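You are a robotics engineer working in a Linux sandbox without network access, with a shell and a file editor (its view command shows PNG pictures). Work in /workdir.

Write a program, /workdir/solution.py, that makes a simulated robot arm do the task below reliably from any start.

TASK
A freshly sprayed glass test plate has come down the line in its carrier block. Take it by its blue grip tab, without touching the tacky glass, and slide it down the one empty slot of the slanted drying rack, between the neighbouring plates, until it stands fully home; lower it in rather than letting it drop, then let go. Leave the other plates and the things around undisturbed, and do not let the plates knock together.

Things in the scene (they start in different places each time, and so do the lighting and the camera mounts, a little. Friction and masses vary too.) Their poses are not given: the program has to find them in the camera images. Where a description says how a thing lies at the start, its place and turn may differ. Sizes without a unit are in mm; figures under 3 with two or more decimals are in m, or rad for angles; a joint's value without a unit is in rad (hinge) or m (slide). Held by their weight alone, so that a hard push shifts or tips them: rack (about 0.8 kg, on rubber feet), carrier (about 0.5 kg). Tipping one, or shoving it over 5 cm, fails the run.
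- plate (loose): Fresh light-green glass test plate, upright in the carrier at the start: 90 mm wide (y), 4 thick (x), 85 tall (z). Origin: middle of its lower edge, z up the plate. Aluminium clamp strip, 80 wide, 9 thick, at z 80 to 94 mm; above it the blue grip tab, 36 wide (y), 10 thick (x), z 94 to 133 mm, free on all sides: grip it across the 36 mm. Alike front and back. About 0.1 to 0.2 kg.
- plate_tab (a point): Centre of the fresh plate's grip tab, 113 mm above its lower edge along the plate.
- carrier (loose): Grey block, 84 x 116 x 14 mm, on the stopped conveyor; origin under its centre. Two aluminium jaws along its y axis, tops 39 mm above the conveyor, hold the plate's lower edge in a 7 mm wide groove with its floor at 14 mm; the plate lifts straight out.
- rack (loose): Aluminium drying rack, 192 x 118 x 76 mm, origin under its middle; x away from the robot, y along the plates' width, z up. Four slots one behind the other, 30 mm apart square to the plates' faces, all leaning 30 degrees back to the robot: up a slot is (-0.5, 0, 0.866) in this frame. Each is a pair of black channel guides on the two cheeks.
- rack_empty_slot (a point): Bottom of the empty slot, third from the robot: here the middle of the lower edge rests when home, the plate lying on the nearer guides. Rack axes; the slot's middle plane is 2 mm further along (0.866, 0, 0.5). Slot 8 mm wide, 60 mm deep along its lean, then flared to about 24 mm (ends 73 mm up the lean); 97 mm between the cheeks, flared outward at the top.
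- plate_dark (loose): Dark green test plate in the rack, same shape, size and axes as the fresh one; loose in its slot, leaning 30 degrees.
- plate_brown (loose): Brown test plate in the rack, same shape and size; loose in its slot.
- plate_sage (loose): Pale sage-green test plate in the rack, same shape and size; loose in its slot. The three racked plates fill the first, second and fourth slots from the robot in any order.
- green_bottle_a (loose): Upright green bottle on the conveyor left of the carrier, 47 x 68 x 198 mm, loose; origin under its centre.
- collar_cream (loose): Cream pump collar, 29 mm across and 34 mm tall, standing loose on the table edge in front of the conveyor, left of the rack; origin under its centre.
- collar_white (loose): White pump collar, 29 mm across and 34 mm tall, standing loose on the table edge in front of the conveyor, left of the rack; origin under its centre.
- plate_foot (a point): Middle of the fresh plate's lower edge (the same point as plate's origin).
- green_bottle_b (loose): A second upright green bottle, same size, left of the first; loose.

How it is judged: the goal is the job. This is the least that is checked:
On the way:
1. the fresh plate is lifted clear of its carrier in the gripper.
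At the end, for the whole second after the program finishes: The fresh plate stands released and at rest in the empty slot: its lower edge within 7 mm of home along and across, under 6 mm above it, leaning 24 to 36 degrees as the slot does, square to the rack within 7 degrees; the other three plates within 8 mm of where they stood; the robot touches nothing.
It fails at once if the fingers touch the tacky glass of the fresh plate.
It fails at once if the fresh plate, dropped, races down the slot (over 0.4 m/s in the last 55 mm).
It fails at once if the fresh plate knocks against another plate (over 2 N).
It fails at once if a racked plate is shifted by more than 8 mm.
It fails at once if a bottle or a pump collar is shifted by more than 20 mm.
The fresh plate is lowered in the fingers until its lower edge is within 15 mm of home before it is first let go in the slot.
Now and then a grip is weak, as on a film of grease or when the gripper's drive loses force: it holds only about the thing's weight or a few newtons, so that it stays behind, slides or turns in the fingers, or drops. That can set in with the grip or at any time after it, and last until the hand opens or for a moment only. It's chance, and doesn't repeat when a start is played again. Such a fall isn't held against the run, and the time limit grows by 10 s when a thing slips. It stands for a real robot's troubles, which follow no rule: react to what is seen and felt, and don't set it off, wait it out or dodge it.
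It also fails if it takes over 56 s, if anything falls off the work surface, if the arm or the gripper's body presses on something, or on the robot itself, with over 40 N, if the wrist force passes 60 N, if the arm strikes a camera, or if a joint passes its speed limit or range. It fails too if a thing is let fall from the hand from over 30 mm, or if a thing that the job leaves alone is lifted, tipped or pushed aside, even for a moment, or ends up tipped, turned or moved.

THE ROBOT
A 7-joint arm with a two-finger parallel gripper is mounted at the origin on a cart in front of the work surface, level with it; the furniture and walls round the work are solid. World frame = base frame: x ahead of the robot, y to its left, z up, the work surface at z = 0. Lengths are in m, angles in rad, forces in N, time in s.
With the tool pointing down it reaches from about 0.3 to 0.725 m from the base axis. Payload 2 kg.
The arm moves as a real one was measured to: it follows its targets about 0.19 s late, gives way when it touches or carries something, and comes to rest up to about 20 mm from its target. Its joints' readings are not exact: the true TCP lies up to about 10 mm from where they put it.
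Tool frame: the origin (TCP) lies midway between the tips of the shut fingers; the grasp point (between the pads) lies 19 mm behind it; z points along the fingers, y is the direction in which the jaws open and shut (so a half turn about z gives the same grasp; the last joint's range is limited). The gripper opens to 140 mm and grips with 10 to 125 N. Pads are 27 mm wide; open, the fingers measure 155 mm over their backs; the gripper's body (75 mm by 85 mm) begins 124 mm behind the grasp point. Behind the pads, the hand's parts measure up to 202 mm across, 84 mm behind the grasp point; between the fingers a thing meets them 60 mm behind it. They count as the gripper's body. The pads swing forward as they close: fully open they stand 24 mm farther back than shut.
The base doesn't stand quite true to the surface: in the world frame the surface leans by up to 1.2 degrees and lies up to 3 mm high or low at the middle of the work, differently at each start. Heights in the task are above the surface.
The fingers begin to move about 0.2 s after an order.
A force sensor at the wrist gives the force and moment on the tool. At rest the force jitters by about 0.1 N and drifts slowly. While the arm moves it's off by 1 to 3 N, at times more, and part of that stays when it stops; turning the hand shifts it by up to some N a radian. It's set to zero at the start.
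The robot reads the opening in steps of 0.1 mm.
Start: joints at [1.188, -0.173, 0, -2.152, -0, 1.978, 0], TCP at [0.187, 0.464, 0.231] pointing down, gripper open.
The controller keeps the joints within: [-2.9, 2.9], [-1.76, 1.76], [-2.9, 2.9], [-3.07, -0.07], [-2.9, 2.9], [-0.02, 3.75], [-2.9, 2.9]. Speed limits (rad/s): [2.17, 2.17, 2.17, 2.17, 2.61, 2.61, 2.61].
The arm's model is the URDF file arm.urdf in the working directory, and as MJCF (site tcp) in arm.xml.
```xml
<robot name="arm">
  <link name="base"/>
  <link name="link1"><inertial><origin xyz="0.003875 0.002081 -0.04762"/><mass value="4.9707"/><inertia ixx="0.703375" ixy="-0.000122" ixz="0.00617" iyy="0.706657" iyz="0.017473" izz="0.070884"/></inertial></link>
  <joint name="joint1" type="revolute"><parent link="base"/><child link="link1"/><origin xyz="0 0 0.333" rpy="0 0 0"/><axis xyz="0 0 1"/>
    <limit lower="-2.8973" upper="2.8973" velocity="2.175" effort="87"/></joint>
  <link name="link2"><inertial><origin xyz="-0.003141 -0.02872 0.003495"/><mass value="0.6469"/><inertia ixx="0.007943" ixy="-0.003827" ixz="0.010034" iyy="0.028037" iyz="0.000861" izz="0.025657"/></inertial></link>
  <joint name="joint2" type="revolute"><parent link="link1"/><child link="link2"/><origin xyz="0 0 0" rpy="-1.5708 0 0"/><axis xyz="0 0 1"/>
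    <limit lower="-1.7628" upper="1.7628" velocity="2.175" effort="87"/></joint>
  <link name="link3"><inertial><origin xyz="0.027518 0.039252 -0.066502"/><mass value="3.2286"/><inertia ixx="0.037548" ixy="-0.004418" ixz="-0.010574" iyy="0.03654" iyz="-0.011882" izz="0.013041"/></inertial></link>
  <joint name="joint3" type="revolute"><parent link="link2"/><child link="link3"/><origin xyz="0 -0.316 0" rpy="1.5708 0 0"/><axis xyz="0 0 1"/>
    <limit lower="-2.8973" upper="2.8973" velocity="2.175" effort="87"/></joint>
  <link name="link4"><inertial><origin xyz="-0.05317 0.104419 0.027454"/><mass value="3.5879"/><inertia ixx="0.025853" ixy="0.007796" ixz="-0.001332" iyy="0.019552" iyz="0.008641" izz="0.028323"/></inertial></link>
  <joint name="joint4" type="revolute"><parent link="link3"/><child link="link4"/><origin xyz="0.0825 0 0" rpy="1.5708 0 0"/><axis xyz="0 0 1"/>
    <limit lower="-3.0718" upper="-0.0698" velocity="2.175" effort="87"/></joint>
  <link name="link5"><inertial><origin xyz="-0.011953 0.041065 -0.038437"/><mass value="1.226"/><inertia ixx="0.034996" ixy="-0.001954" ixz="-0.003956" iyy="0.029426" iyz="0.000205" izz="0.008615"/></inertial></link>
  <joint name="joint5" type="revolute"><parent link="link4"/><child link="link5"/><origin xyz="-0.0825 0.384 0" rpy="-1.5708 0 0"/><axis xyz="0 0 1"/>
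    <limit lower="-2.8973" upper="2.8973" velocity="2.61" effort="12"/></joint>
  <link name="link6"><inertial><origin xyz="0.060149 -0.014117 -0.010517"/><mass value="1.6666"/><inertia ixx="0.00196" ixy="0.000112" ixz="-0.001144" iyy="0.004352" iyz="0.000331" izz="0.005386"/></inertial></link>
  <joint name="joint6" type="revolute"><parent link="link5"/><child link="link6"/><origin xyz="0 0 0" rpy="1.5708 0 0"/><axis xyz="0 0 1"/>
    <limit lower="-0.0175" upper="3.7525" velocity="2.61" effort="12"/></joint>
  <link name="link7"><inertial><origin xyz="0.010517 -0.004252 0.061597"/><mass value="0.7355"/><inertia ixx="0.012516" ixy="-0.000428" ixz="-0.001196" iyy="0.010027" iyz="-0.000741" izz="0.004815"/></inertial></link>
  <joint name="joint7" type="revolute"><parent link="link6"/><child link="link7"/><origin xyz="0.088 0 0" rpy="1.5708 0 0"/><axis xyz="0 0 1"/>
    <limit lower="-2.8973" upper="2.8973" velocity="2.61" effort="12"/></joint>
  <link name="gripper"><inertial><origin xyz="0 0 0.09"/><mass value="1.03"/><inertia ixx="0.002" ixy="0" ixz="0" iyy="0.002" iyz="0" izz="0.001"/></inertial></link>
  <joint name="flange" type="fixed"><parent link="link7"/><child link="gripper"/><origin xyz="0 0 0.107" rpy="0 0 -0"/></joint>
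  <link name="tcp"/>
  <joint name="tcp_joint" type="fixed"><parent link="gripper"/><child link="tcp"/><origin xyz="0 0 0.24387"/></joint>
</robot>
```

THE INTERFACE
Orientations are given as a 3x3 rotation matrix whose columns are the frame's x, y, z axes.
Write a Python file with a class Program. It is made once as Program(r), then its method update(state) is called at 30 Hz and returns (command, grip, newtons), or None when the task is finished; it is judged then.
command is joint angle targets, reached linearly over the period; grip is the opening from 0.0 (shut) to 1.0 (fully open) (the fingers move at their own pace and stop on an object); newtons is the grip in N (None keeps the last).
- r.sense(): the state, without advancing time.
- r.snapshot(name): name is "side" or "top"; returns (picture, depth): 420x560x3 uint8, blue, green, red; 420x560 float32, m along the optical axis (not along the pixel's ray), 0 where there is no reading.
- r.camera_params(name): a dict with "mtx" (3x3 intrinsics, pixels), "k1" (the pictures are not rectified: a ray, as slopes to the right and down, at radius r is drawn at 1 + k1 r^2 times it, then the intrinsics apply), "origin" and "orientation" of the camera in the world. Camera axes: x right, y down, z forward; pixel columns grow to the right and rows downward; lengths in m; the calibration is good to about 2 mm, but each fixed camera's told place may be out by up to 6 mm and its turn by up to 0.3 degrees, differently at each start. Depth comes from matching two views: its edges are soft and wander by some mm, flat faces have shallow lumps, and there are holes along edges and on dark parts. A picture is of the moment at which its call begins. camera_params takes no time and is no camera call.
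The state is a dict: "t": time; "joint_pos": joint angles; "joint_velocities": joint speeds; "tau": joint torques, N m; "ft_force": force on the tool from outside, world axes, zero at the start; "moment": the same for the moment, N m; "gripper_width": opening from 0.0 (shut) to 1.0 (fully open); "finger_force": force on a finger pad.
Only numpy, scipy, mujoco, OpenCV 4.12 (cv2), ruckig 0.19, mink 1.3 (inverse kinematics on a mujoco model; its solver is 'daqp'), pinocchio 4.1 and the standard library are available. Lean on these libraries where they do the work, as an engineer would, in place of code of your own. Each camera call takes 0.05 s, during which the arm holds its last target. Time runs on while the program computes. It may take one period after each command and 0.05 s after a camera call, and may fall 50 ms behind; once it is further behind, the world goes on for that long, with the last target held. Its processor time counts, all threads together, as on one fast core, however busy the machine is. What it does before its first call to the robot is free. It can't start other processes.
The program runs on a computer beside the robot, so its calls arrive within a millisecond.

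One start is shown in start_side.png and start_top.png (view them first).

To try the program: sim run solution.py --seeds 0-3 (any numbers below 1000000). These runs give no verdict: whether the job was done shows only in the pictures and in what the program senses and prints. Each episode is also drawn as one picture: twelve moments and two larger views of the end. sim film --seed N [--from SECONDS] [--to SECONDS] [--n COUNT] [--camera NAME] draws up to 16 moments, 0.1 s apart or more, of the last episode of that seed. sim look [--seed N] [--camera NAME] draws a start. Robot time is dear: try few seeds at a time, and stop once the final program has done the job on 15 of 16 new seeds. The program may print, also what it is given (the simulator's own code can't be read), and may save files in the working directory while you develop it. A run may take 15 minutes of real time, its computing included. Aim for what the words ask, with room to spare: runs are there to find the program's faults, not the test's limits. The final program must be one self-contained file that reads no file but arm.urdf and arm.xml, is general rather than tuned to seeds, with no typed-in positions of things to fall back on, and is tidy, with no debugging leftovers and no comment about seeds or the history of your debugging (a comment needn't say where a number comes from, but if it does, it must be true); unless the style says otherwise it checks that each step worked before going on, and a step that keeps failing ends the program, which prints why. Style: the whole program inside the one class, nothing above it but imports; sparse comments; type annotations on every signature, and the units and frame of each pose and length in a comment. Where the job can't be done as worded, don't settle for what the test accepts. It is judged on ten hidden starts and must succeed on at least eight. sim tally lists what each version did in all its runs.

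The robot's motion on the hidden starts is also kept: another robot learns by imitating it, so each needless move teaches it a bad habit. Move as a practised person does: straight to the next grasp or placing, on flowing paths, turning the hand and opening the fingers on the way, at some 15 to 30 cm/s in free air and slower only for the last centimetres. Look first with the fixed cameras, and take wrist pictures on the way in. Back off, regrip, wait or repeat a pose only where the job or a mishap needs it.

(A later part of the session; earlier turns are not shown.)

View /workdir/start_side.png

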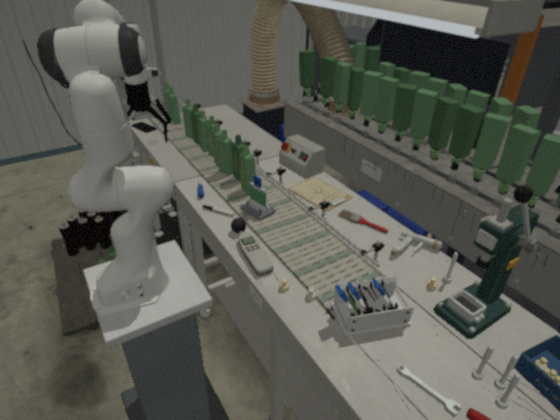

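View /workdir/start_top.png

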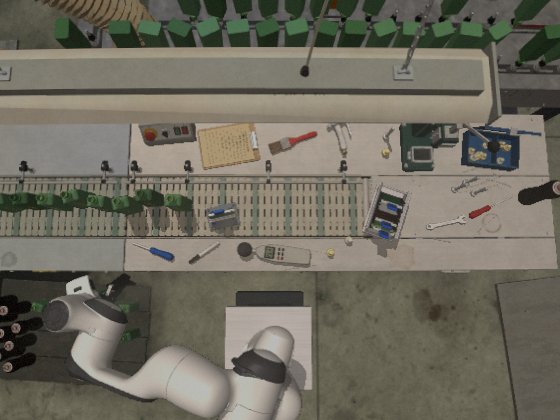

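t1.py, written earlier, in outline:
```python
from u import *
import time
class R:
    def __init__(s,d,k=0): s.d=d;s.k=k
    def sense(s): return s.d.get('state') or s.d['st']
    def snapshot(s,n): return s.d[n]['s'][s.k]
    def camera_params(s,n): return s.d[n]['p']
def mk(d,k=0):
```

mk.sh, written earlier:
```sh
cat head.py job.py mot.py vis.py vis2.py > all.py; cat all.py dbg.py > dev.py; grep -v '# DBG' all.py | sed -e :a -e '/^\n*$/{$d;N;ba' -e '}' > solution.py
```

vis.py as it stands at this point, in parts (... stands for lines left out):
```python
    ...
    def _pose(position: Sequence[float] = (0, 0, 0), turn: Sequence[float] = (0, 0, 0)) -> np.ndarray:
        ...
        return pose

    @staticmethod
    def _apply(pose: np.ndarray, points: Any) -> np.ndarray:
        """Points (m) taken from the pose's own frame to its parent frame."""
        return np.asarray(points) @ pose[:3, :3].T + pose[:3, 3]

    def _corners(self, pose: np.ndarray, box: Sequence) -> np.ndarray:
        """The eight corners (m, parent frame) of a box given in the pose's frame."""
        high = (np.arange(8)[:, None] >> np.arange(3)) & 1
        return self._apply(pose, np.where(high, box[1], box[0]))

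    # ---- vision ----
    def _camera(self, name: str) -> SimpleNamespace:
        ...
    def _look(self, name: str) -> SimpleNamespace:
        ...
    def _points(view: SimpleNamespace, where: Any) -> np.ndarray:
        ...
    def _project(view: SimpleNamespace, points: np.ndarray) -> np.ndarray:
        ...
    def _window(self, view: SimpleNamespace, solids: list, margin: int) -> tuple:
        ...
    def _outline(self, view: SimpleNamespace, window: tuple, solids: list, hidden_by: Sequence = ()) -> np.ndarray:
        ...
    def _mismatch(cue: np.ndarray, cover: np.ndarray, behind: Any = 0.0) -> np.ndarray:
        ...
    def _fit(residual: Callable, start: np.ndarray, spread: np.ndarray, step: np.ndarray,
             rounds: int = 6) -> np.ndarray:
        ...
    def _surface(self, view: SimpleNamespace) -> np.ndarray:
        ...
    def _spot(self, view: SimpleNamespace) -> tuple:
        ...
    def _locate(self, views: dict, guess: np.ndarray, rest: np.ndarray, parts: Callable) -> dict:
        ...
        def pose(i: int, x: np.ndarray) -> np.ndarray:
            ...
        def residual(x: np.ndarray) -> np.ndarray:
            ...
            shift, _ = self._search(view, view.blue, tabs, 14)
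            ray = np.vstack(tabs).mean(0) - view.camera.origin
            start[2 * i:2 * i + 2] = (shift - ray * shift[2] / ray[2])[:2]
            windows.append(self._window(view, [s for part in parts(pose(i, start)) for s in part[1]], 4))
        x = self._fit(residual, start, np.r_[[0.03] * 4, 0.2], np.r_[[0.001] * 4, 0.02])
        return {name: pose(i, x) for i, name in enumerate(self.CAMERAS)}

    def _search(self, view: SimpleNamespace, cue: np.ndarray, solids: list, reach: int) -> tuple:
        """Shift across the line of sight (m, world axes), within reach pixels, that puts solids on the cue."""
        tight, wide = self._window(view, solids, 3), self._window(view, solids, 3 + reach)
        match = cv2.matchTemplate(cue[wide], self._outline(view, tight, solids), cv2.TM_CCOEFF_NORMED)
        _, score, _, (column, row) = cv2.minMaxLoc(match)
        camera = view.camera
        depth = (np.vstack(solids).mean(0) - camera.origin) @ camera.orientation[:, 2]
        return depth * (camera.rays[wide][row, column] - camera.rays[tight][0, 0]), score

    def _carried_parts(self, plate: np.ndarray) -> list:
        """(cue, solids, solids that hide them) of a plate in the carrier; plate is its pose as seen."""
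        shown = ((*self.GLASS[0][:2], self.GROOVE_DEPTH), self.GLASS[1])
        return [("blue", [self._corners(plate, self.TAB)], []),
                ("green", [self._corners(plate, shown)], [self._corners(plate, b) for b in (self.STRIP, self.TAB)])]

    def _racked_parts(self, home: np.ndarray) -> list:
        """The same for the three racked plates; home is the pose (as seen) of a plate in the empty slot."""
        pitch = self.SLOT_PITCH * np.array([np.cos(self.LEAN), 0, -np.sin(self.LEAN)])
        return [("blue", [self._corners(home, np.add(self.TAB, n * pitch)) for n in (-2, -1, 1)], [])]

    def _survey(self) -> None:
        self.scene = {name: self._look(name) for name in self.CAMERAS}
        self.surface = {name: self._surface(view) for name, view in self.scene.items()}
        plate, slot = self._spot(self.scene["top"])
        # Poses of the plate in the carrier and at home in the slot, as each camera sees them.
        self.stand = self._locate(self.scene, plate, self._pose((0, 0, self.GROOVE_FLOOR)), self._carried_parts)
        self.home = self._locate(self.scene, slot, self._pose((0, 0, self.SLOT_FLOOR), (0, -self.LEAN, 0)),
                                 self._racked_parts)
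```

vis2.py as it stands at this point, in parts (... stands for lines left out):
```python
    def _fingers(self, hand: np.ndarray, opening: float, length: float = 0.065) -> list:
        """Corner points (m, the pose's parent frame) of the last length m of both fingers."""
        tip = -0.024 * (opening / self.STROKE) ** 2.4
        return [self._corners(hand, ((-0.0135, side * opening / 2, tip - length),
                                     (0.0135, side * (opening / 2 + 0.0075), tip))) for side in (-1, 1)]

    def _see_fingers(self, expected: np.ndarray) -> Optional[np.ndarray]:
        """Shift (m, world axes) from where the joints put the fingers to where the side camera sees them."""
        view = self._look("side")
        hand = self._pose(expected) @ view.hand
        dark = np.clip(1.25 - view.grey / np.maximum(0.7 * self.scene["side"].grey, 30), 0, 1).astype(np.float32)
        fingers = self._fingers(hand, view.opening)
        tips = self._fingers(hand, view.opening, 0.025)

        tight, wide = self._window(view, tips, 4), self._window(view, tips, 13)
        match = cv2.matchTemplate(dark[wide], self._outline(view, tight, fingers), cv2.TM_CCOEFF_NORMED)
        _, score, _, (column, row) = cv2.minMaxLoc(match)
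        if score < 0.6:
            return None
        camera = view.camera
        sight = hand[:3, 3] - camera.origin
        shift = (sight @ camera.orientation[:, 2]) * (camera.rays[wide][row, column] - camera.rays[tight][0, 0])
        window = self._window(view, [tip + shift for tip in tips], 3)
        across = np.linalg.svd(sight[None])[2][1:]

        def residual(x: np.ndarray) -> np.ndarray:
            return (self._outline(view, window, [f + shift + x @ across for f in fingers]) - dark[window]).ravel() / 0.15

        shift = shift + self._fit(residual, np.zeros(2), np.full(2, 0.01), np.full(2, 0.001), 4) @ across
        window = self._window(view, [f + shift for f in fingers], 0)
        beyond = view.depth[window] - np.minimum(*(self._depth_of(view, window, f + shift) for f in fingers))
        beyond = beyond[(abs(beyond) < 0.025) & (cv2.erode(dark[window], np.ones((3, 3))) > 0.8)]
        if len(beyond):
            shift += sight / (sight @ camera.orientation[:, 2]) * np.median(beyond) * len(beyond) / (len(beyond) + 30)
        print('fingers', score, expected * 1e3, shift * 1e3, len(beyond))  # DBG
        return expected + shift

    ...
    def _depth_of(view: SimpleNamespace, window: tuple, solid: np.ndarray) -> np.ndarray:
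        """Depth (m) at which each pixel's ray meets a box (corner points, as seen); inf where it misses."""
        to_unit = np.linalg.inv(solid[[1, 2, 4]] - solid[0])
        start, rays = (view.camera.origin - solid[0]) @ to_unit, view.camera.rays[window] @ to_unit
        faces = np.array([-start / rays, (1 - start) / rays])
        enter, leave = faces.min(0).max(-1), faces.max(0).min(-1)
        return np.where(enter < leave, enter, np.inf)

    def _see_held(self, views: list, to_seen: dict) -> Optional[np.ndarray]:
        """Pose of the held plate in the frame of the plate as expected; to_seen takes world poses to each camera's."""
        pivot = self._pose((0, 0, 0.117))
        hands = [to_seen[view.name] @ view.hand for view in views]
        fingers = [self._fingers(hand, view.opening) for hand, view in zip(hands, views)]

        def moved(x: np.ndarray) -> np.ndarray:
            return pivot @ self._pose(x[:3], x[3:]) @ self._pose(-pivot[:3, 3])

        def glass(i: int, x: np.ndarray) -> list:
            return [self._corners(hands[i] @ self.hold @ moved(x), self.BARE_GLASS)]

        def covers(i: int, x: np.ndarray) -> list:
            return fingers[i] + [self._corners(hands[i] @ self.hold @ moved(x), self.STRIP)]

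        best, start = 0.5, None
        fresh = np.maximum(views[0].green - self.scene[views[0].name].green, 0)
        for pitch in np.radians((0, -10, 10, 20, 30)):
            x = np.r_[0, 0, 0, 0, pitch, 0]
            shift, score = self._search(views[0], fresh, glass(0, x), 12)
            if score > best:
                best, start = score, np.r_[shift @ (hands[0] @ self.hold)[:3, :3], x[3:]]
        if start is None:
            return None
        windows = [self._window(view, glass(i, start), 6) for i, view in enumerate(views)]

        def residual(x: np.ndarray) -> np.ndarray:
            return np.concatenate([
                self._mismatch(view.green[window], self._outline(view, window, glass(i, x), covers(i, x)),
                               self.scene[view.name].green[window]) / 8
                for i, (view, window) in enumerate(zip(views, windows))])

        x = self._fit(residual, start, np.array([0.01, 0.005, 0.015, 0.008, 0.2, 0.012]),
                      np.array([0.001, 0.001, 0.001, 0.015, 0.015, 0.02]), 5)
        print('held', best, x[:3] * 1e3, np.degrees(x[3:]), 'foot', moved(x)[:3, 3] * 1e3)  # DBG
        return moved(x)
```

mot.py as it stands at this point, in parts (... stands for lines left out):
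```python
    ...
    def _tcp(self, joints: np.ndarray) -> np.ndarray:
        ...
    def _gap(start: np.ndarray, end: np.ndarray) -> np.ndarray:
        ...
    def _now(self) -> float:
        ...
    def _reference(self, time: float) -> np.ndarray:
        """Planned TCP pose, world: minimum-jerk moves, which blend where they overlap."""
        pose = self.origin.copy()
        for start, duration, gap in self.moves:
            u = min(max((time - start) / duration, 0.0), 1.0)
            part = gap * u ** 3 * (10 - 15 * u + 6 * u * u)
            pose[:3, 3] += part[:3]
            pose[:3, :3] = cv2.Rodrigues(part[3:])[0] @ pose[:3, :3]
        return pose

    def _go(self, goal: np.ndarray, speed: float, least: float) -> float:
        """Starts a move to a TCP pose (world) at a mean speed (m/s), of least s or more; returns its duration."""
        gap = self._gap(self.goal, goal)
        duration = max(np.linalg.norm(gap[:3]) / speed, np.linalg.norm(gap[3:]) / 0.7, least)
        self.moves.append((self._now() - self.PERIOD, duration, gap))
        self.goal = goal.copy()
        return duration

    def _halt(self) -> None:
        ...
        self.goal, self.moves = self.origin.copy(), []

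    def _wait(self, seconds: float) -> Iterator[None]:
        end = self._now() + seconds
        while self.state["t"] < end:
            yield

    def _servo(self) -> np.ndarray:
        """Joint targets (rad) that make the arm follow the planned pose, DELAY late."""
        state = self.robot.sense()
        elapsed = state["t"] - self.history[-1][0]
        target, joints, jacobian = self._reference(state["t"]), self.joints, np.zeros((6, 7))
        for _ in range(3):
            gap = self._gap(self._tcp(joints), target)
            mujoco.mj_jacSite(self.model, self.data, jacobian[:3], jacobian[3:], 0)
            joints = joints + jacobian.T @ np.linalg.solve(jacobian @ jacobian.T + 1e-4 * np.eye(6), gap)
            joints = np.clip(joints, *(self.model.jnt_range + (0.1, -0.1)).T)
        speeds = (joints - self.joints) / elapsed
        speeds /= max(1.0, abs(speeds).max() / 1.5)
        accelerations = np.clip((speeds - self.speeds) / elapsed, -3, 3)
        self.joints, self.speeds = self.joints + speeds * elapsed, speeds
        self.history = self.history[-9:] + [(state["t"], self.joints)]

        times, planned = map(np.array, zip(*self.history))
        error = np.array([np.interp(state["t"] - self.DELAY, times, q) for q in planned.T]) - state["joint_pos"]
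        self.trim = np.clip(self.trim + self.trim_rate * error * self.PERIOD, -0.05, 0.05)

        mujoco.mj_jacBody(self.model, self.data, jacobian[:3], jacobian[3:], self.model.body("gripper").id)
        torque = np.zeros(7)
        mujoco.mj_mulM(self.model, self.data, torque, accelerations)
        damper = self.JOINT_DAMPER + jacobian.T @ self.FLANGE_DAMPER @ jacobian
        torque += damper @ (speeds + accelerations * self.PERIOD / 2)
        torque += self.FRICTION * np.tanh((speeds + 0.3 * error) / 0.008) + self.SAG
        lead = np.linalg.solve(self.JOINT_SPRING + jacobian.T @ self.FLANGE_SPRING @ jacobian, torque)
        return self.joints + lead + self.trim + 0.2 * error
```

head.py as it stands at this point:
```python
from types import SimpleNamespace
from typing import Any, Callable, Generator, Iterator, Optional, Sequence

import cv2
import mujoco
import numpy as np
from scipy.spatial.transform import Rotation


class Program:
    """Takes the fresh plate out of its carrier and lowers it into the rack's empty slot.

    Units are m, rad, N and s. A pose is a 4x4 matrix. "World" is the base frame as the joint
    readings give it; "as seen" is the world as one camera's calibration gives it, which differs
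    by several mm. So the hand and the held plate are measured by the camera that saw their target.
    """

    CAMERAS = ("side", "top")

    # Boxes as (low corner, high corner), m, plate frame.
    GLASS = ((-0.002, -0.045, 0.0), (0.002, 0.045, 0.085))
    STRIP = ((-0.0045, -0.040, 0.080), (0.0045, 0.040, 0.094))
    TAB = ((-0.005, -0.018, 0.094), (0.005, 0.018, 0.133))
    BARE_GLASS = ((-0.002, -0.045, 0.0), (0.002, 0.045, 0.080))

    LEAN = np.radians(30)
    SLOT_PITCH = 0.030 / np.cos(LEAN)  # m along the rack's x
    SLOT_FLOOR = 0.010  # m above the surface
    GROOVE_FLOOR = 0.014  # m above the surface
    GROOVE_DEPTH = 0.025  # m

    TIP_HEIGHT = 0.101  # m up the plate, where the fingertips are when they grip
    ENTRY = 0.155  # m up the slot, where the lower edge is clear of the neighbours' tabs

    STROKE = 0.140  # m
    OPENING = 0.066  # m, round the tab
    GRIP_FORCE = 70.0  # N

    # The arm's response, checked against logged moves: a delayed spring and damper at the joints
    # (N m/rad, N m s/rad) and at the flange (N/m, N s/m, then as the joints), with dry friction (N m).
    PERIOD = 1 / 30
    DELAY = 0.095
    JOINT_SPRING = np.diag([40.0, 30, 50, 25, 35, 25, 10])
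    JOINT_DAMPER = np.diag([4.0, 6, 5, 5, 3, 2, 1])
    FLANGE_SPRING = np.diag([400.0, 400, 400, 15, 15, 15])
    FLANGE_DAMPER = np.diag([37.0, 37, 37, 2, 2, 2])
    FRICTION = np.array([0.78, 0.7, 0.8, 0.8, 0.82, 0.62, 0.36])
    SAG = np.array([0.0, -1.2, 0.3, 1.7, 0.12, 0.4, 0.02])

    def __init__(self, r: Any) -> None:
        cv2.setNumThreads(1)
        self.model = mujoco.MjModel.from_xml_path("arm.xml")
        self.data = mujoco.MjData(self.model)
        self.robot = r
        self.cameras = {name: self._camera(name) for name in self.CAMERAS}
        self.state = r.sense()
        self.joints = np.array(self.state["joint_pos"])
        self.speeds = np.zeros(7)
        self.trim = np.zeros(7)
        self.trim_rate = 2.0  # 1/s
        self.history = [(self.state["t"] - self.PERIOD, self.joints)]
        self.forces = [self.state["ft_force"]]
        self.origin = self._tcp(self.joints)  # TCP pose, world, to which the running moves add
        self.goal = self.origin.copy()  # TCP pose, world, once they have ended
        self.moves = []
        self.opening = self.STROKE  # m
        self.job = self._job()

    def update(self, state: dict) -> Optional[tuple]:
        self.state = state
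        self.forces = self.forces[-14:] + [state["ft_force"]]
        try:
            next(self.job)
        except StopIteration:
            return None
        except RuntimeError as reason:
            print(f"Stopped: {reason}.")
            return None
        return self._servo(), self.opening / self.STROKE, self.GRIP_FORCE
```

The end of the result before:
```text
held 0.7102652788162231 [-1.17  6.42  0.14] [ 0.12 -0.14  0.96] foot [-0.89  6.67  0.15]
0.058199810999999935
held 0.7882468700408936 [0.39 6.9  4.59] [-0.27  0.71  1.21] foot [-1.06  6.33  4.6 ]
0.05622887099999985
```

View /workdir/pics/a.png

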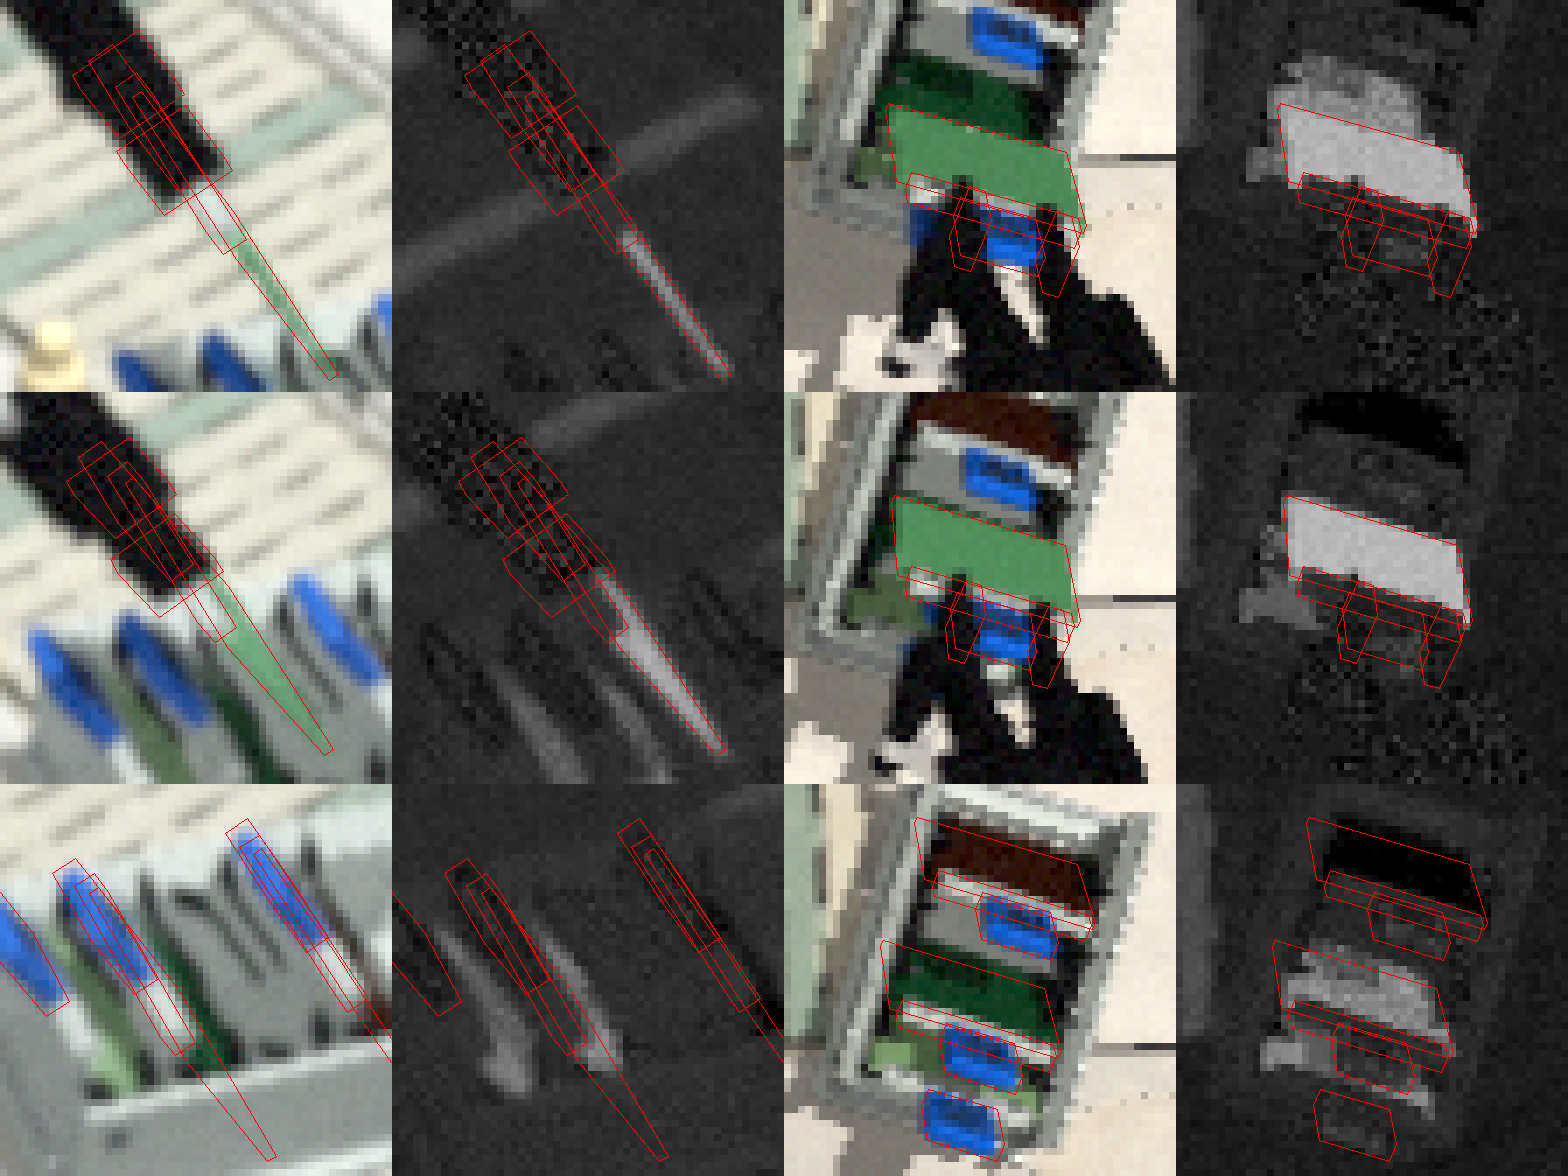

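```bash
cd /workdir; cat > t2.py <<'E'
from t1 import *
from scipy.ndimage import map_coordinates as mc
ims=[];prof=[]
for i in range(6):
    d=load(i);p=mk(d);p._survey();v=p.scene['side'];H=p.home['side'];im0=np.mean([s[0] for s in d['side']['s']],0)
    c=p._project(v,p._apply(H,[[0,0,.08]]))[0].astype(int)-(28,22);k=10
    im=cv2.convertScaleAbs(cv2.resize(im0[c[1]:c[1]+46,c[0]:c[0]+52],None,fx=k,fy=k,interpolation=cv2.INTER_CUBIC),alpha=1.7)
    def ln(a,b,col): cv2.polylines(im,[((p._project(v,p._apply(H,[a,b]))-c+.5)*k).astype('int32')],False,col)
    ln([.002,.045,0],[.002,.045,.06],(0,255,255))
    for n in (-2,-1,1):
        o=n*p.SLOT_PITCH*np.array([.866,0,-.5]);ln(o+[0,-.045,.085],o+[0,-.045,.03],(0,0,255));ln(o+[0,-.018,.133],o+[0,-.018,.094],(0,0,255));ln(o+[0,-.018,.133],o+[0,.018,.133],(0,0,255))
    ims.append(im);xs=np.arange(-.014,.0181,.0005)
    prof.append([np.mean(mc(im0.mean(2),p._project(v,p._apply(H,[[x,.045,z] for z in np.arange(.015,.05,.002)])).T[::-1],order=3)) for x in xs])
cv2.imwrite('pics/a.png',np.vstack([np.hstack(ims[:3]),np.hstack(ims[3:])]))
plot(xs*1e3,[('p',np.array(prof).T)],'pics/p.png',W=1560,H=300)
cv2.imwrite('pics/a.png',np.vstack([cv2.imread('pics/a.png'),cv2.imread('pics/p.png')]))
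E
python t2.py
```

View /workdir/pics/a.png

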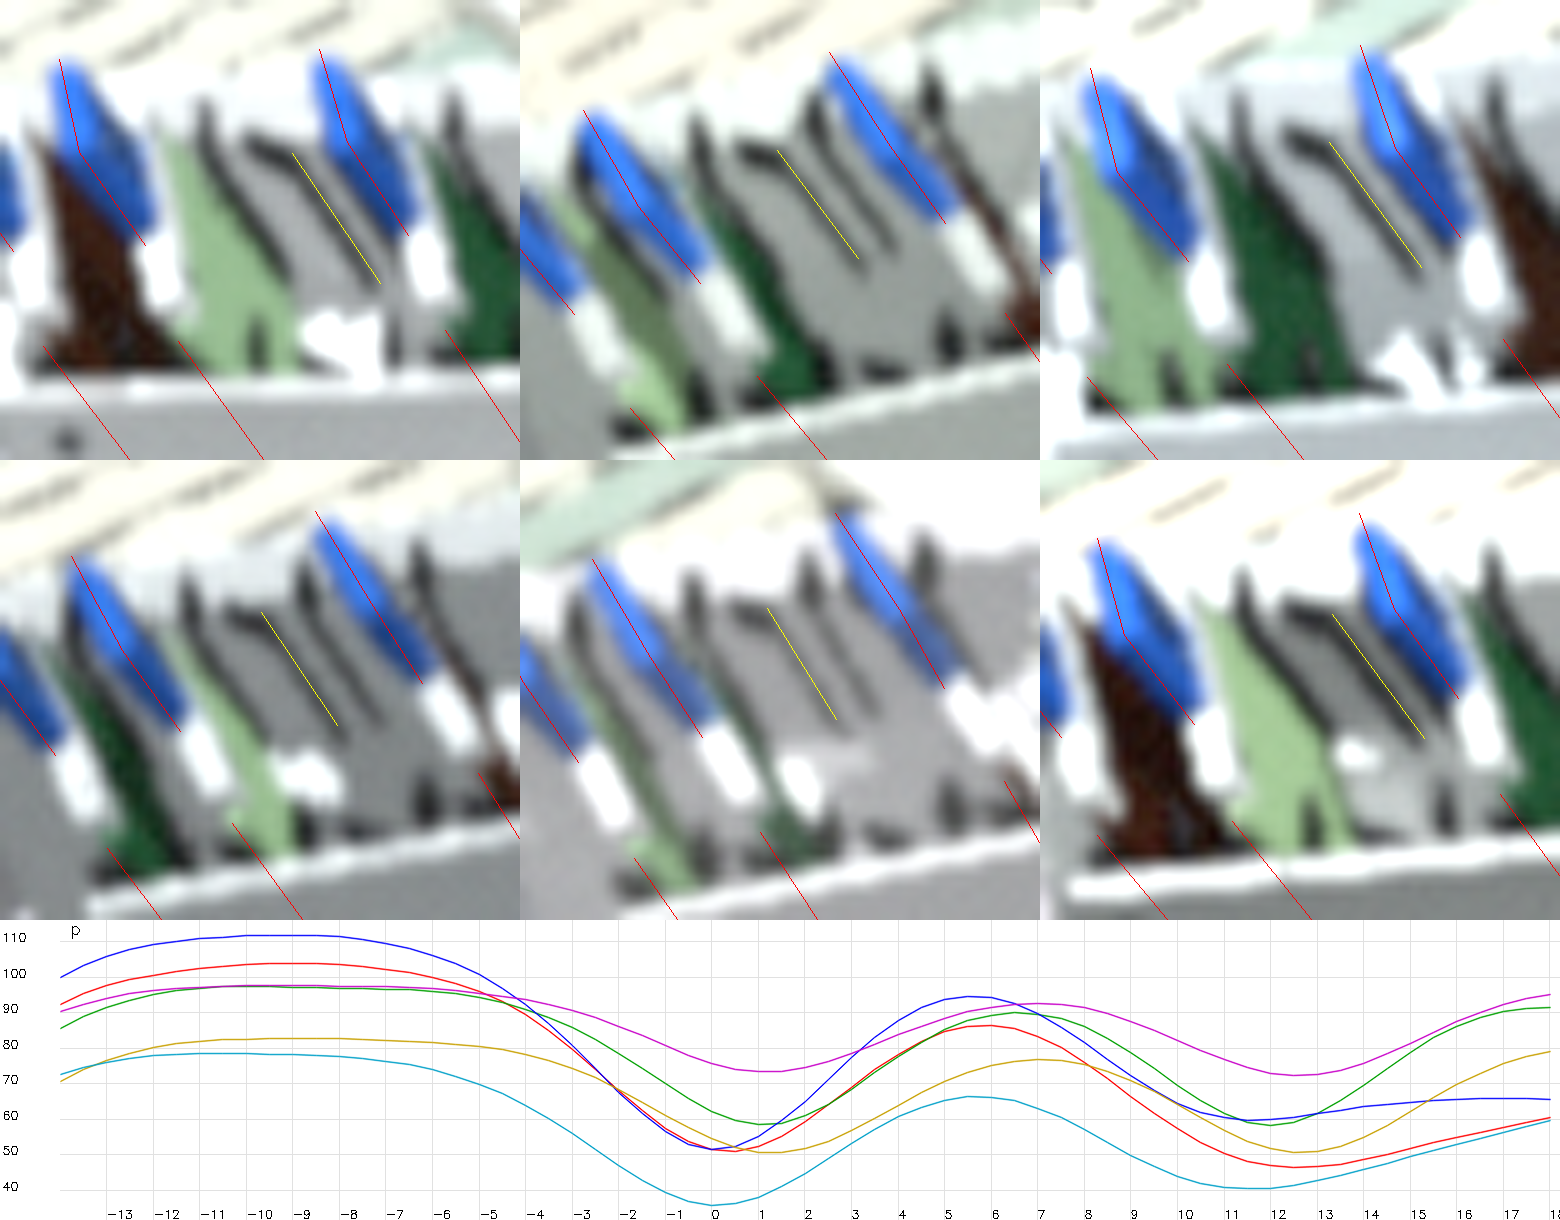

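```bash
cd /workdir; python - <<'E'
s=open('vis.py').read()
s=s.replace('''        return [("blue", [self._corners(home, np.add(self.TAB, n * pitch)) for n in (-2, -1, 1)], [])]''','''        # Top-heavy, they tip over the nearer guides' upper ends until their feet meet the farther guides.
        tipped = self._pose((self.SLOT_PLAY, 0, 0), (0, -self.SLOT_PLAY / self.SLOT_DEPTH, 0))
        return [("blue", [self._corners(home @ self._pose(n * pitch) @ tipped, self.TAB) for n in slots], [])]''')
s=s.replace("def _racked_parts(self, home: np.ndarray)","def _racked_parts(self, home: np.ndarray, slots: Sequence[int] = (-2, -1, 1))").replace("The same for the three racked plates; home is the pose (as seen) of a plate in the empty slot.","The same for racked plates; home is a plate's pose (as seen) in the empty slot, from which slots count.")
s=s[:s.index("    def _survey")]
a=s.index("    def _search");b=s.index("    def _carried_parts")
s=s[:a]+'''    def _search(self, view: SimpleNamespace, cue: np.ndarray, solids: list, reach: int,
                hidden_by: Sequence = (), around: Optional[list] = None) -> tuple:
        """Shift across the line of sight (m, world axes) that puts solids on the cue, and how well they match.

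        It looks reach pixels each way and compares the picture round the solids, or round those given.
        """
        tight, wide = (self._window(view, around or solids, margin) for margin in (4, 4 + reach))
        outline = self._outline(view, tight, solids, hidden_by)
        if outline.std() < 0.01:
            return np.zeros(3), 0.0
        _, score, _, (column, row) = cv2.minMaxLoc(cv2.matchTemplate(cue[wide], outline, cv2.TM_CCOEFF_NORMED))
        camera = view.camera
        depth = (np.vstack(around or solids).mean(0) - camera.origin) @ camera.orientation[:, 2]
        return depth * (camera.rays[wide][row, column] - camera.rays[tight][0, 0]), score

'''+s[b:]
open('vis.py','w').write(s)

s=open('vis2.py').read()
a=s.index("        tight, wide");b=s.index("        window = self._window(view, [tip")
s=s[:a].rstrip()+'''
        shift, score = self._search(view, dark, fingers, 9, around=tips)
        if score < 0.6:
            return None
        camera = view.camera
        sight = hand[:3, 3] - camera.origin
'''+s[b:]
s=s[:s.index("    def _see_held")]+'''    def _see_held(self, to_seen: dict, spread: Sequence[float]) -> Optional[np.ndarray]:
        """Shift (m) and turn about the grip (rad) of the held plate from where it is expected, in its own axes.

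        to_seen takes world poses to those seen by each camera used; spread is the likely size of each result.
        """
        views = [self._look(name) for name in to_seen]
        hands = [to_seen[view.name] @ view.hand for view in views]
        fingers = [self._fingers(hand, view.opening) for hand, view in zip(hands, views)]

        def solids(i: int, x: np.ndarray) -> tuple:
            plate = hands[i] @ self.hold @ self._slip(x)
            return [self._corners(plate, self.BARE_GLASS)], fingers[i] + [self._corners(plate, self.STRIP)]

        best, start = 0.55, None
        fresh = np.maximum(views[0].green - self.scene[views[0].name].green, 0)
        for pitch in np.radians((0, -10, 10, -20, 20, -30, 30)):
            x = np.r_[0, 0, 0, 0, pitch, 0]
            glass, hidden_by = solids(0, x)
            shift, score = self._search(views[0], fresh, glass, 12, hidden_by)
            if score > best:
                best, start = score, np.r_[shift @ (hands[0] @ self.hold)[:3, :3], x[3:]]
        if start is None:
            return None
        # The fingers fix the plate along its width, which settles its place on the line of sight.
        sight = self._apply(np.linalg.inv(hands[0] @ self.hold), views[0].camera.origin)
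        if len(views) == 1:
            start[:3] -= sight * start[1] / sight[1]
        windows = [self._window(view, solids(i, start)[0], 6) for i, view in enumerate(views)]

        def residual(x: np.ndarray) -> np.ndarray:
            return np.concatenate([
                self._mismatch(view.green[window], self._outline(view, window, *solids(i, x)),
                               self.scene[view.name].green[window]) / 8
                for i, (view, window) in enumerate(zip(views, windows))])

        x = self._fit(residual, start, np.array(spread), np.r_[[0.001] * 3, [0.015] * 3], 5)
        print('held %.2f %.2f' % (self._now(), best), x[:3] * 1e3, np.degrees(x[3:]))  # DBG
        return x

    def _see_standing(self) -> Optional[np.ndarray]:
        """Pose (world) of the plate let go in the carrier, where it may lean; None if it is not there."""
        view = self._look("side")
        fingers = self._fingers(self.to_side @ view.hand, view.opening)

        def pose(x: np.ndarray) -> np.ndarray:
            middle = self._pose((0, 0, self.GROOVE_DEPTH / 2))
            return self.groove @ middle @ self._pose((x[0], x[1], 0), (0, x[2], 0)) @ np.linalg.inv(middle)

        window = self._window(view, [self._corners(self.to_side @ self.groove, b) for b in (self.GLASS, self.TAB)], 6)

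        def covers(x: np.ndarray) -> list:
            return [(getattr(view, cue)[window], self._outline(view, window, solids, hidden_by + fingers))
                    for cue, solids, hidden_by in self._carried_parts(self.to_side @ pose(x))]

        def residual(x: np.ndarray) -> np.ndarray:
            return np.concatenate([self._mismatch(*pair) for pair in covers(x)]) / 6

        start = min((np.array([0, 0, lean]) for lean in (-0.1, 0, 0.1)), key=lambda x: abs(residual(x)).sum())
        x = self._fit(residual, start, np.array([0.001, 0.004, 0.1]), np.array([0.001, 0.001, 0.015]))
        green, cover = covers(x)[1]
        score = np.corrcoef(green.ravel(), cover.ravel())[0, 1]
        print('standing', self._now(), score, x * 1e3)  # DBG
        return pose(x) if score > 0.6 and abs(x[0]) < 0.008 and abs(x[2]) < 0.2 else None

'''
open('vis2.py','w').write(s)

s=open('mot.py').read()
s=s.replace('''        for start, duration, gap in self.moves:
            u = min(max((time - start) / duration, 0.0), 1.0)
            part = gap * u ** 3 * (10 - 15 * u + 6 * u * u)
''','''        for start, duration, gap, profile in self.moves:
            part = gap * np.polyval(profile, min(max((time - start) / duration, 0.0), 1.0))
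''').replace("self.moves.append((self._now() - self.PERIOD, duration, gap))","self.moves.append((self._now() - self.PERIOD, duration, gap, (6, -15, 10, 0, 0, 0)))").replace("minimum-jerk moves, which blend","the sum of the moves, which blend").replace("Starts a move to a TCP pose (world) at a mean speed (m/s), of least s or more; returns its duration.","Starts a minimum-jerk move to a TCP pose (world) at a mean speed (m/s); returns its time (s), least or more.")
a=s.index("    def _halt");b=s.index("    def _servo")
s=s[:a]+'''    def _brake(self, duration: float) -> float:
        """Replaces the running moves by an even stop within the duration (s), which it returns."""
        time = self.history[-1][0]
        here = self._reference(time)
        velocity = self._gap(here, self._reference(time + 0.01)) / 0.01
        self.origin, self.moves = here, [(time, duration, velocity * duration / 2, (-1, 2, 0))]
        self.goal = self._reference(time + duration)
        return duration

    def _wait(self, seconds: float, until: Callable[[], bool] = bool) -> Generator[None, None, bool]:
        """Lets the moves run; True if the condition cut the wait short."""
        end = self._now() + seconds
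        while self.state["t"] < end:
            yield
            if until():
                return True
        return False

'''+s[b:]
open('mot.py','w').write(s)
s=open('head.py').read()
s=s.replace("    GROOVE_FLOOR","    SLOT_DEPTH = 0.060  # m along the lean, below the flare\n    SLOT_PLAY = 0.004  # m across the slot\n    GROOVE_FLOOR",1)
s=s.replace("    TIP_HEIGHT = 0.101  # m up the plate, where the fingertips are when they grip\n","    # The TCP when gripping (m, plate frame): above the strip, and away from the closer neighbour in the rack.\n    GRIP_POINT = (-0.003, 0.0, 0.101)\n")
open('head.py','w').write(s)
E
cat > job.py <<'E'
    # ---- the job: each step runs over many periods and returns the step that follows ----

    def _job(self) -> Iterator[None]:
        self._survey()
        step, tries = self._reach, Counter()
        while step:
            tries[step] += 1
            print('%.2f' % self._now(), step.__name__)  # DBG
            if tries[step] > 4:
                raise RuntimeError(f"the step '{step.__name__.strip('_')}' keeps failing")
            step = yield from step()

    def _survey(self) -> None:
        self.scene = {name: self._look(name) for name in self.CAMERAS}
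        self.surface = {name: self._surface(view) for name, view in self.scene.items()}
        plate, slot = self._spot(self.scene["top"])
        stand = self._locate(self.scene, plate, self._pose((0, 0, self.GROOVE_FLOOR)), self._carried_parts)
        self.seen_home = self._locate(self.scene, slot, self._pose((0, 0, self.SLOT_FLOOR), (0, -self.LEAN, 0)),
                                      self._racked_parts)
        # Plate poses, world: upright in the carrier, where it is to be gripped, and at home in the slot.
        self.groove = self.plate = self._between(*stand.values())
        self.home = self._between(*self.seen_home.values())
        self.to_side = stand["side"] @ np.linalg.inv(self.groove)  # world to as seen, near the carrier
        for name, view in self.scene.items():
            window = self._window(view, [self._corners(stand[name], self.GLASS)], 3)
            view.green[window] *= self._outline(view, window, [self._corners(stand[name], self.GLASS)]) < 0.02

    def _reach(self) -> Generator:
        """Passes over the bottles and, coming down to the tab, corrects the aim by the fingers as seen."""
        over = self._hand_for(self.plate, 0.05)
        high = over.copy()
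        high[2, 3] = self.TRAVEL_HEIGHT
        yield from self._wait(0.65 * self._go(high, 0.18, 1.0))
        self.opening = self.OPENING
        yield from self._wait(self._go(over, 0.1, 1.3) - 0.3)
        for _ in range(4):
            shift = self._see_fingers()
            if shift is not None:
                self.groove = self.plate = self._pose(-shift) @ self.groove
                self.home = self._pose(-shift / 2) @ self.home
                self.to_side = self.to_side @ self._pose(shift)
                self._go(self._hand_for(self.plate, 0.05), 0.05, 0.5)
                return self._grasp
            yield from self._wait(0.15)
        raise RuntimeError("cannot see the fingers above the tab")

    def _grasp(self) -> Generator:
        self.hold = self._square_hold()
        if (yield from self._wait(self._go(self._hand_for(self.plate), 0.055, 0.4) - 0.15, self._pushed(self.plate, 7))):
            self._brake(0.05)
            yield from self._wait(self._go(self._hand_for(self.plate, 0.05), 0.08, 0.5))
            return self._regrip
        return self._lift if (yield from self._close()) else self._regrip

    def _regrip(self) -> Generator:
        """Lets go of the plate in the carrier and finds it again."""
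        self.opening = self.OPENING
        yield from self._wait(0.55)
        plate = self._see_standing()
        if plate is None:
            return self._find_fallen
        self.plate, self.hold = plate, self._square_hold()
        if self._foot(plate)[2] > 0.025:
            yield from self._wait(self._go(self._hand_for(plate, 0.05), 0.12, 0.6) - 0.2)
        return self._grasp

    def _lift(self) -> Generator:
        self._go(self._hand_for(self.plate, 0.04), 0.05, 0.8)
        if (yield from self._wait(0.4, self._weak)):
            return self._check_slip
        self._go(self._hand_for(self.plate, 0.16), 0.11, 1.0)
        if (yield from self._wait(0.25, self._weak)):
            return self._check_slip
        slip = self._see_held({"side": self.to_side}, self.SLIP_SPREAD)
        return self._carry if slip is not None and self._usable(self.hold @ self._slip(slip)) else self._check_slip

    def _carry(self) -> Generator:
        """Swings to the rack, tilting on the way, and turns into the line of the slot."""
        if (yield from self._wait(self._go(self._in_slot(self.ENTRY + 0.025), 0.17, 1.0) - 0.6, self._weak)):
            return self._check_slip
        if (yield from self._wait(self._go(self._in_slot(self.ENTRY), 0.1, 0.9) - 0.3, self._weak)):
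            return self._check_slip
        return self._insert

    def _insert(self) -> Generator:
        """Lines the plate up with the slot as both cameras see them, and lowers it until it is felt to stand."""
        to_seen = {name: seen @ np.linalg.inv(self.home) for name, seen in self.seen_home.items()}
        off = self._see_held(to_seen, (0.01, 0.008, 0.015, 0.005, 0.2, 0.007))
        if off is None or abs(off[:3]).max() > 0.02:
            return self._check_slip
        hold = self.hold @ self._slip(np.r_[0, 0, 0, off[3:]])
        if not self._usable(hold):
            return self._check_slip
        self.hold, self.home = hold, self.home @ self._pose(-off[:3])

        lining_up = self._go(self._in_slot(self.ENTRY), 0.03, 0.4 + 2 * abs(off[4]))
        yield from self._wait(lining_up - 0.5)
        pushed = self._pushed(self.home, 5)
        self._go(self._in_slot(0.07), 0.08, 1.0)
        stopped = yield from self._wait(0.3, lambda: pushed() or self._weak())
        if not stopped:
            lowering = self._go(self._in_slot(-0.015), 0.035, 1.0)
            stopped = yield from self._wait(0.4, pushed)
        if not stopped:
            self.trim_rate = 0.3  # lets the guides steer the plate
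            stopped = yield from self._wait(lowering - 0.2, self._pushed(self.home, 4))
        self._brake(0.05)
        self.trim_rate = self.TRIM_RATE
        height = self._foot(self.home)[2]
        print('end %.2f' % self._now(), stopped, self._foot(self.home) * 1e3, self.state['finger_force'])  # DBG
        if self._empty() or height < 0.008 and (stopped or self._weak()):
            return self._release
        yield from self._wait(self._go(self._in_slot(self.ENTRY), 0.08, 0.6))
        return self._check_slip if self._weak() else self._insert

    def _release(self) -> Generator:
        self._go(self._tcp(self.state["joint_pos"]), 0.05, 0.2)
        self.opening = self.OPENING
        yield from self._wait(0.35)
        away = self._pose(0.08 * self.home[:3, 2]) @ self.goal
        yield from self._wait(self._go(away, 0.1, 0.8))
        for name in self.CAMERAS:
            view = self._look(name)
            shift, score = self._search(view, view.blue, self._racked_parts(self.seen_home[name], (0,))[0][1], 4)
            print('final', name, shift @ self.home[:3, :3] * 1e3, score)  # DBG
            if score > 0.5 and np.linalg.norm(shift) < 0.006:
                print("The plate stands in its slot.")
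                return None
        raise RuntimeError("the plate is out of the hand but is not seen at home in its slot")

    def _check_slip(self) -> Generator:
        """Stops to see how the plate hangs; carries on only if the grip is firm and still fits the rack."""
        yield from self._wait(self._brake(0.3) + 0.1)
        if self._empty():
            return self._regrip
        slip = self._see_held({"side": self.to_side}, self.SLIP_SPREAD)
        if slip is not None:
            self.hold = self.hold @ self._slip(slip)
        if slip is None or self._weak() or not self._usable(self.hold):
            return self._put_back
        return self._lift if np.linalg.norm(self._foot(self.plate)) < 0.1 else self._carry

    def _put_back(self) -> Generator:
        """Stands the plate in the carrier again, for a fresh grip."""
        above = self.GROOVE_DEPTH + 0.012
        foot = self._foot(self.groove)
        if np.linalg.norm(foot[:2]) > 0.03:
            travel = self._go(self._hand_for(self.groove, max(foot[2], 0.07)), 0.15, 1.0)
            yield from self._wait(0.6 * travel, self._empty)
        for miss in (0.0, 0.002, -0.002, 0.004, -0.004):
            if self._foot(self.groove)[2] > self.GROOVE_DEPTH - 0.003 or miss:
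                yield from self._wait(self._go(self._hand_for(self.groove, above), 0.09, 0.6) + 0.1, self._empty)
                slip = self._see_held({"side": self.to_side}, self.SLIP_SPREAD)
                if slip is not None:
                    self.hold = self.hold @ self._slip(slip)
                aim = self._hand_for(self.groove @ self._pose((miss, 0, 0)), above)
                yield from self._wait(self._go(aim, 0.03, 0.4), self._empty)
            if self._empty():
                break
            self.trim_rate = 0.3
            down = self._hand_for(self.groove @ self._pose((miss, 0, 0)), -0.003)
            yield from self._wait(self._go(down, 0.03, 0.6) + 0.1, self._pushed(self.groove, 4))
            self._brake(0.05)
            self.trim_rate = self.TRIM_RATE
            print('putback', self._foot(self.groove) * 1e3)  # DBG
            if self._foot(self.groove)[2] < 0.012 and self._see_standing() is not None:
                break
        else:
            raise RuntimeError("cannot stand the slipped plate in its carrier")
        self._brake(0.3)
        return self._regrip

    def _find_fallen(self) -> Generator:
        yield
        raise RuntimeError("the plate has fallen")

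    # ---- the hand and the plate in it ----

    def _close(self) -> Generator[None, None, bool]:
        """Closes on the tab, gently for the last millimetres; True if the grip is firm."""
        for self.opening in np.linspace(0.056, 0.030, 9):
            yield
        self.opening, self.trim_rate = 0.0, 0.0
        yield from self._wait(0.3)
        self.trim_rate = self.TRIM_RATE
        print('grip', self.state['gripper_width'] * 140, self.state['finger_force'], self._gap(self.goal, self._tcp(self.state['joint_pos'])) * 1e3)  # DBG
        return not self._weak() and self.state["gripper_width"] * self.STROKE < 0.04

    def _empty(self) -> bool:
        return self.state["gripper_width"] * self.STROKE < 0.025

    def _weak(self) -> bool:
        return self._empty() or self.state["finger_force"] < 0.5 * self.GRIP_FORCE

    def _pushed(self, frame: np.ndarray, limit: float) -> Callable[[], bool]:
        """A test for whether the force along a frame's z axis (world) has grown by limit N from now."""
        before = np.mean(self.forces, axis=0)
        return lambda: (np.mean(self.forces[-2:], axis=0) - before) @ frame[:3, 2] > limit

    def _square_hold(self) -> np.ndarray:
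        """Pose of the plate in the tool frame when it is gripped as intended."""
        return np.linalg.inv(self._pose(self.GRIP_POINT, (np.pi, 0, 0)))

    def _slip(self, slip: np.ndarray) -> np.ndarray:
        """Pose of the plate in its former frame after a shift (m) and a turn (rad) about the pads' contact."""
        contact = np.array([0, 0, 0.117])
        return self._pose(contact + slip[:3], slip[3:]) @ self._pose(-contact)

    def _usable(self, hold: np.ndarray) -> bool:
        """Whether a plate so held (pose, tool frame) is secure and leaves the fingers room in the rack."""
        moved = np.linalg.inv(self._square_hold()) @ hold
        tab = np.mean(self.TAB, axis=0)
        shift = self._apply(moved, tab) - tab
        return abs(shift[0]) < 0.007 and shift[2] > -0.016 and abs(moved[0, 2]) < 0.16

    def _hand_for(self, plate: np.ndarray, raised: float = 0.0) -> np.ndarray:
        """TCP pose (world) that holds the plate at a pose (world), raised by some m along itself."""
        return plate @ self._pose((0, 0, raised)) @ np.linalg.inv(self.hold)

    def _in_slot(self, raised: float) -> np.ndarray:
        """TCP pose (world) that holds the plate in the slot's middle plane, raised m from home."""
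        return self._hand_for(self.home @ self._pose((self.SLOT_PLAY / 2, 0, 0)), raised)

    def _foot(self, frame: np.ndarray) -> np.ndarray:
        """Middle of the held plate's lower edge (m) in a frame whose pose is given in the world."""
        return (np.linalg.inv(frame) @ self._tcp(self.state["joint_pos"]) @ self.hold)[:3, 3]

E
python - <<'E'
s=open('/workdir/head.py').read()
s="from collections import Counter\n"+s.replace("self.trim_rate = 2.0  # 1/s","self.trim_rate = self.TRIM_RATE").replace("\n\n    def __init__","\n    TRIM_RATE = 2.0  # 1/s, integral action on what that model misses\n\n    def __init__").replace("        self.job =","        self.hold = self._square_hold()  # plate pose, tool frame\n        self.job =").replace("\n    STROKE","    TRAVEL_HEIGHT = 0.235  # m, world z of the TCP, over the bottles\n    SLIP_SPREAD = (0.01, 0.0003, 0.02, 0.003, 0.3, 0.003)  # m and rad, plate axes: how it can move between the pads\n\n    STROKE")
open('/workdir/head.py','w').write(s)
s=open('/workdir/vis2.py').read()
s=s.replace("(self, expected: np.ndarray)","(self)").replace("self._pose(expected) @","self.to_side @").replace("expected * 1e3, ","").replace("expected + shift","shift").replace("from where the joints put the fingers to where the side camera sees them","of the fingers in the side camera from where they are expected")
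open('/workdir/vis2.py','w').write(s)
s=open('/workdir/vis.py').read()
s=s.replace("    def _corners",'''    def _between(self, first: np.ndarray, second: np.ndarray) -> np.ndarray:
        """The pose midway between two, in their parent frame."""
        turn = Rotation.from_matrix([first[:3, :3], second[:3, :3]]).mean().as_rotvec()
        return self._pose((first[:3, 3] + second[:3, 3]) / 2, turn)

    def _corners''')
open('/workdir/vis.py','w').write(s)
E
sh mk.sh; sim run dev.py --seeds 0-5
```

```text
seed 0: ran (11.73 s, 0.05 s of it while the program computed)
  peaks (forces smoothed over 0.04 s; joint_speed as a share of its limit): {'wrist_N': 14.9, 'joint_speed': 0.76}
  printed:
    0.15 _reach
    fingers 0.8443523049354553 [-5.8  2.8  4.8] 163
    3.53 _grasp
    grip 33.705 68.47362797200326 [ 1.1 -1.2  0.3 -1.7 -1.9 -0.4]
    4.90 _lift
    held 5.65 0.97 [-1.7 -0.   4.8] [-0.   0.5 -0. ]
    5.65 _carry
    7.08 _insert
    held 7.18 0.96 [-4.5  5.7  8.2] [-0.2  0.8  0.7]
    end 9.18 True [6.9 2.7 4.4] 69.6688406137176
    9.18 _release
    final side [ 5.7  1.3 -0.9] 0.6208083033561707
    The plate stands in its slot.
    key 30704
seed 1: ran (12.68 s, 0.05 s of it while the program computed)
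  peaks (forces smoothed over 0.04 s; joint_speed as a share of its limit): {'wrist_N': 13.8, 'joint_speed': 0.55}
  printed:
    0.15 _reach
    fingers 0.859331488609314 [-6.6  3.3  2.4] 71
    3.07 _grasp
    grip 33.705 68.80057376065338 [ 1.3  0.   0.2 -0.3 -2.2 -0.3]
    4.43 _lift
    held 5.15 0.97 [-2.3  0.   2.3] [-0.   0.1 -0.1]
    5.15 _carry
    7.95 _insert
    held 8.05 0.90 [-3.8  7.4  3.4] [-0.   0.2  0.5]
    end 10.12 True [5.1 2.  0.8] 71.39781754943303
    10.12 _release
    final side [ 3.5 -5.2 -7. ] 0.4155021607875824
    final top [ 3.1  1.  -1.3] 0.5425511598587036
    The plate stands in its slot.
    key 33269
seed 2: ran (12.35 s, 0.07 s of it while the program computed)
  peaks (forces smoothed over 0.04 s; joint_speed as a share of its limit): {'wrist_N': 15.83, 'joint_speed': 0.74}
  printed:
    0.17 _reach
    fingers 0.8130431175231934 [-3.4  4.3  6.3] 154
    3.48 _grasp
    grip 33.705 68.76562768210533 [ 1.2 -1.3  0.3 -1.5 -2.1 -1.7]
    4.85 _lift
    held 5.57 0.97 [-2.1 -0.   3.1] [-0.   0.1  0.1]
    5.57 _carry
    7.63 _insert
    held 7.73 0.92 [-2.6  8.1  4.3] [-0.1  1.   1.6]
    end 9.80 True [7.1 3.  1.2] 70.59987649207761
    9.80 _release
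    final side [ 5.5  0.9 -0.9] 0.6273907423019409
    The plate stands in its slot.
    key 28682
seed 3: ran (12.07 s)
  peaks (forces smoothed over 0.04 s; joint_speed as a share of its limit): {'wrist_N': 15.45, 'joint_speed': 0.61}
  printed:
    0.10 _reach
    fingers 0.7925801873207092 [-3.7  1.4  4.8] 93
    3.48 _grasp
    grip 33.809999999999995 68.41025825542147 [ 1.9 -1.2  0.9 -1.8 -3.5  0.3]
    4.85 _lift
    held 5.57 0.97 [-2.5 -0.   2.2] [-0.1  0.5 -0. ]
    5.57 _carry
    7.33 _insert
    held 7.43 0.82 [-1.6  6.6  4.7] [0.1 0.7 0.3]
    end 9.50 True [6.4 1.5 1.3] 69.33525856020147
    9.50 _release
    final side [  4.7  -7.2 -10.1] 0.41197848320007324
    final top [ 6.2  2.1 -2.7] 0.48469290137290955
    Stopped: the plate is out of the hand but is not seen at home in its slot.
    key 27571
seed 4: ran (12.65 s, 0.08 s of it while the program computed)
  peaks (forces smoothed over 0.04 s; joint_speed as a share of its limit): {'wrist_N': 9.24, 'joint_speed': 0.58}
  printed:
    0.18 _reach
    fingers 0.8305967450141907 [-10.9  -0.3  -0.7] 88
    3.27 _grasp
    grip 33.809999999999995 68.53410569681962 [ 3.4 -1.4  2.6 -1.6 -7.  -0.5]
    4.63 _lift
    held 5.38 0.95 [-0.1 -0.   2.4] [-0.   2.7  0. ]
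    5.38 _carry
    7.95 _insert
    held 8.05 0.75 [-4.3  9.8  0.9] [ 0.1  3.  -0.1]
    end 10.05 True [7.6 0.1 2.6] 70.35702579034435
    10.05 _release
    final side [  4.7  -7.  -10. ] 0.3929900527000427
    final top [ 4.1 -2.3 -1.8] 0.4860652983188629
    Stopped: the plate is out of the hand but is not seen at home in its slot.
    key 32717
seed 5: ran (12.62 s, 0.05 s of it while the program computed)
  peaks (forces smoothed over 0.04 s; joint_speed as a share of its limit): {'wrist_N': 12.03, 'joint_speed': 0.66}
  printed:
    0.10 _reach
    fingers 0.8356457948684692 [-9.2  0.1  4.4] 87
    3.00 _grasp
    grip 33.809999999999995 68.44249638350448 [ 1.7 -0.9  0.5 -0.4 -2.8 -1.1]
    4.37 _lift
    held 5.08 0.95 [-0.3  0.   2.2] [-0.   1.9  0.1]
    5.08 _carry
    7.88 _insert
    held 7.98 0.85 [-5.   8.3  8.4] [-0.   1.3  2.3]
    end 10.02 True [7.1 2.1 4. ] 69.67258170873765
    10.02 _release
    final side [ 6.6 -0.9 -4. ] 0.5733965039253235
    final top [ 7.3 -0.1 -3.1] 0.4467172622680664
    Stopped: the plate is out of the hand but is not seen at home in its slot.
    key 28347
seed 0 drawn, picture: /workdir/pics/film_16_0.png
seed 1 drawn, picture: /workdir/pics/film_16_1.png
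seed 2 drawn, picture: /workdir/pics/film_16_2.png
seed 3 drawn, picture: /workdir/pics/film_16_3.png
seed 4 drawn, picture: /workdir/pics/film_16_4.png
seed 5 drawn, picture: /workdir/pics/film_16_5.png
6 run
```

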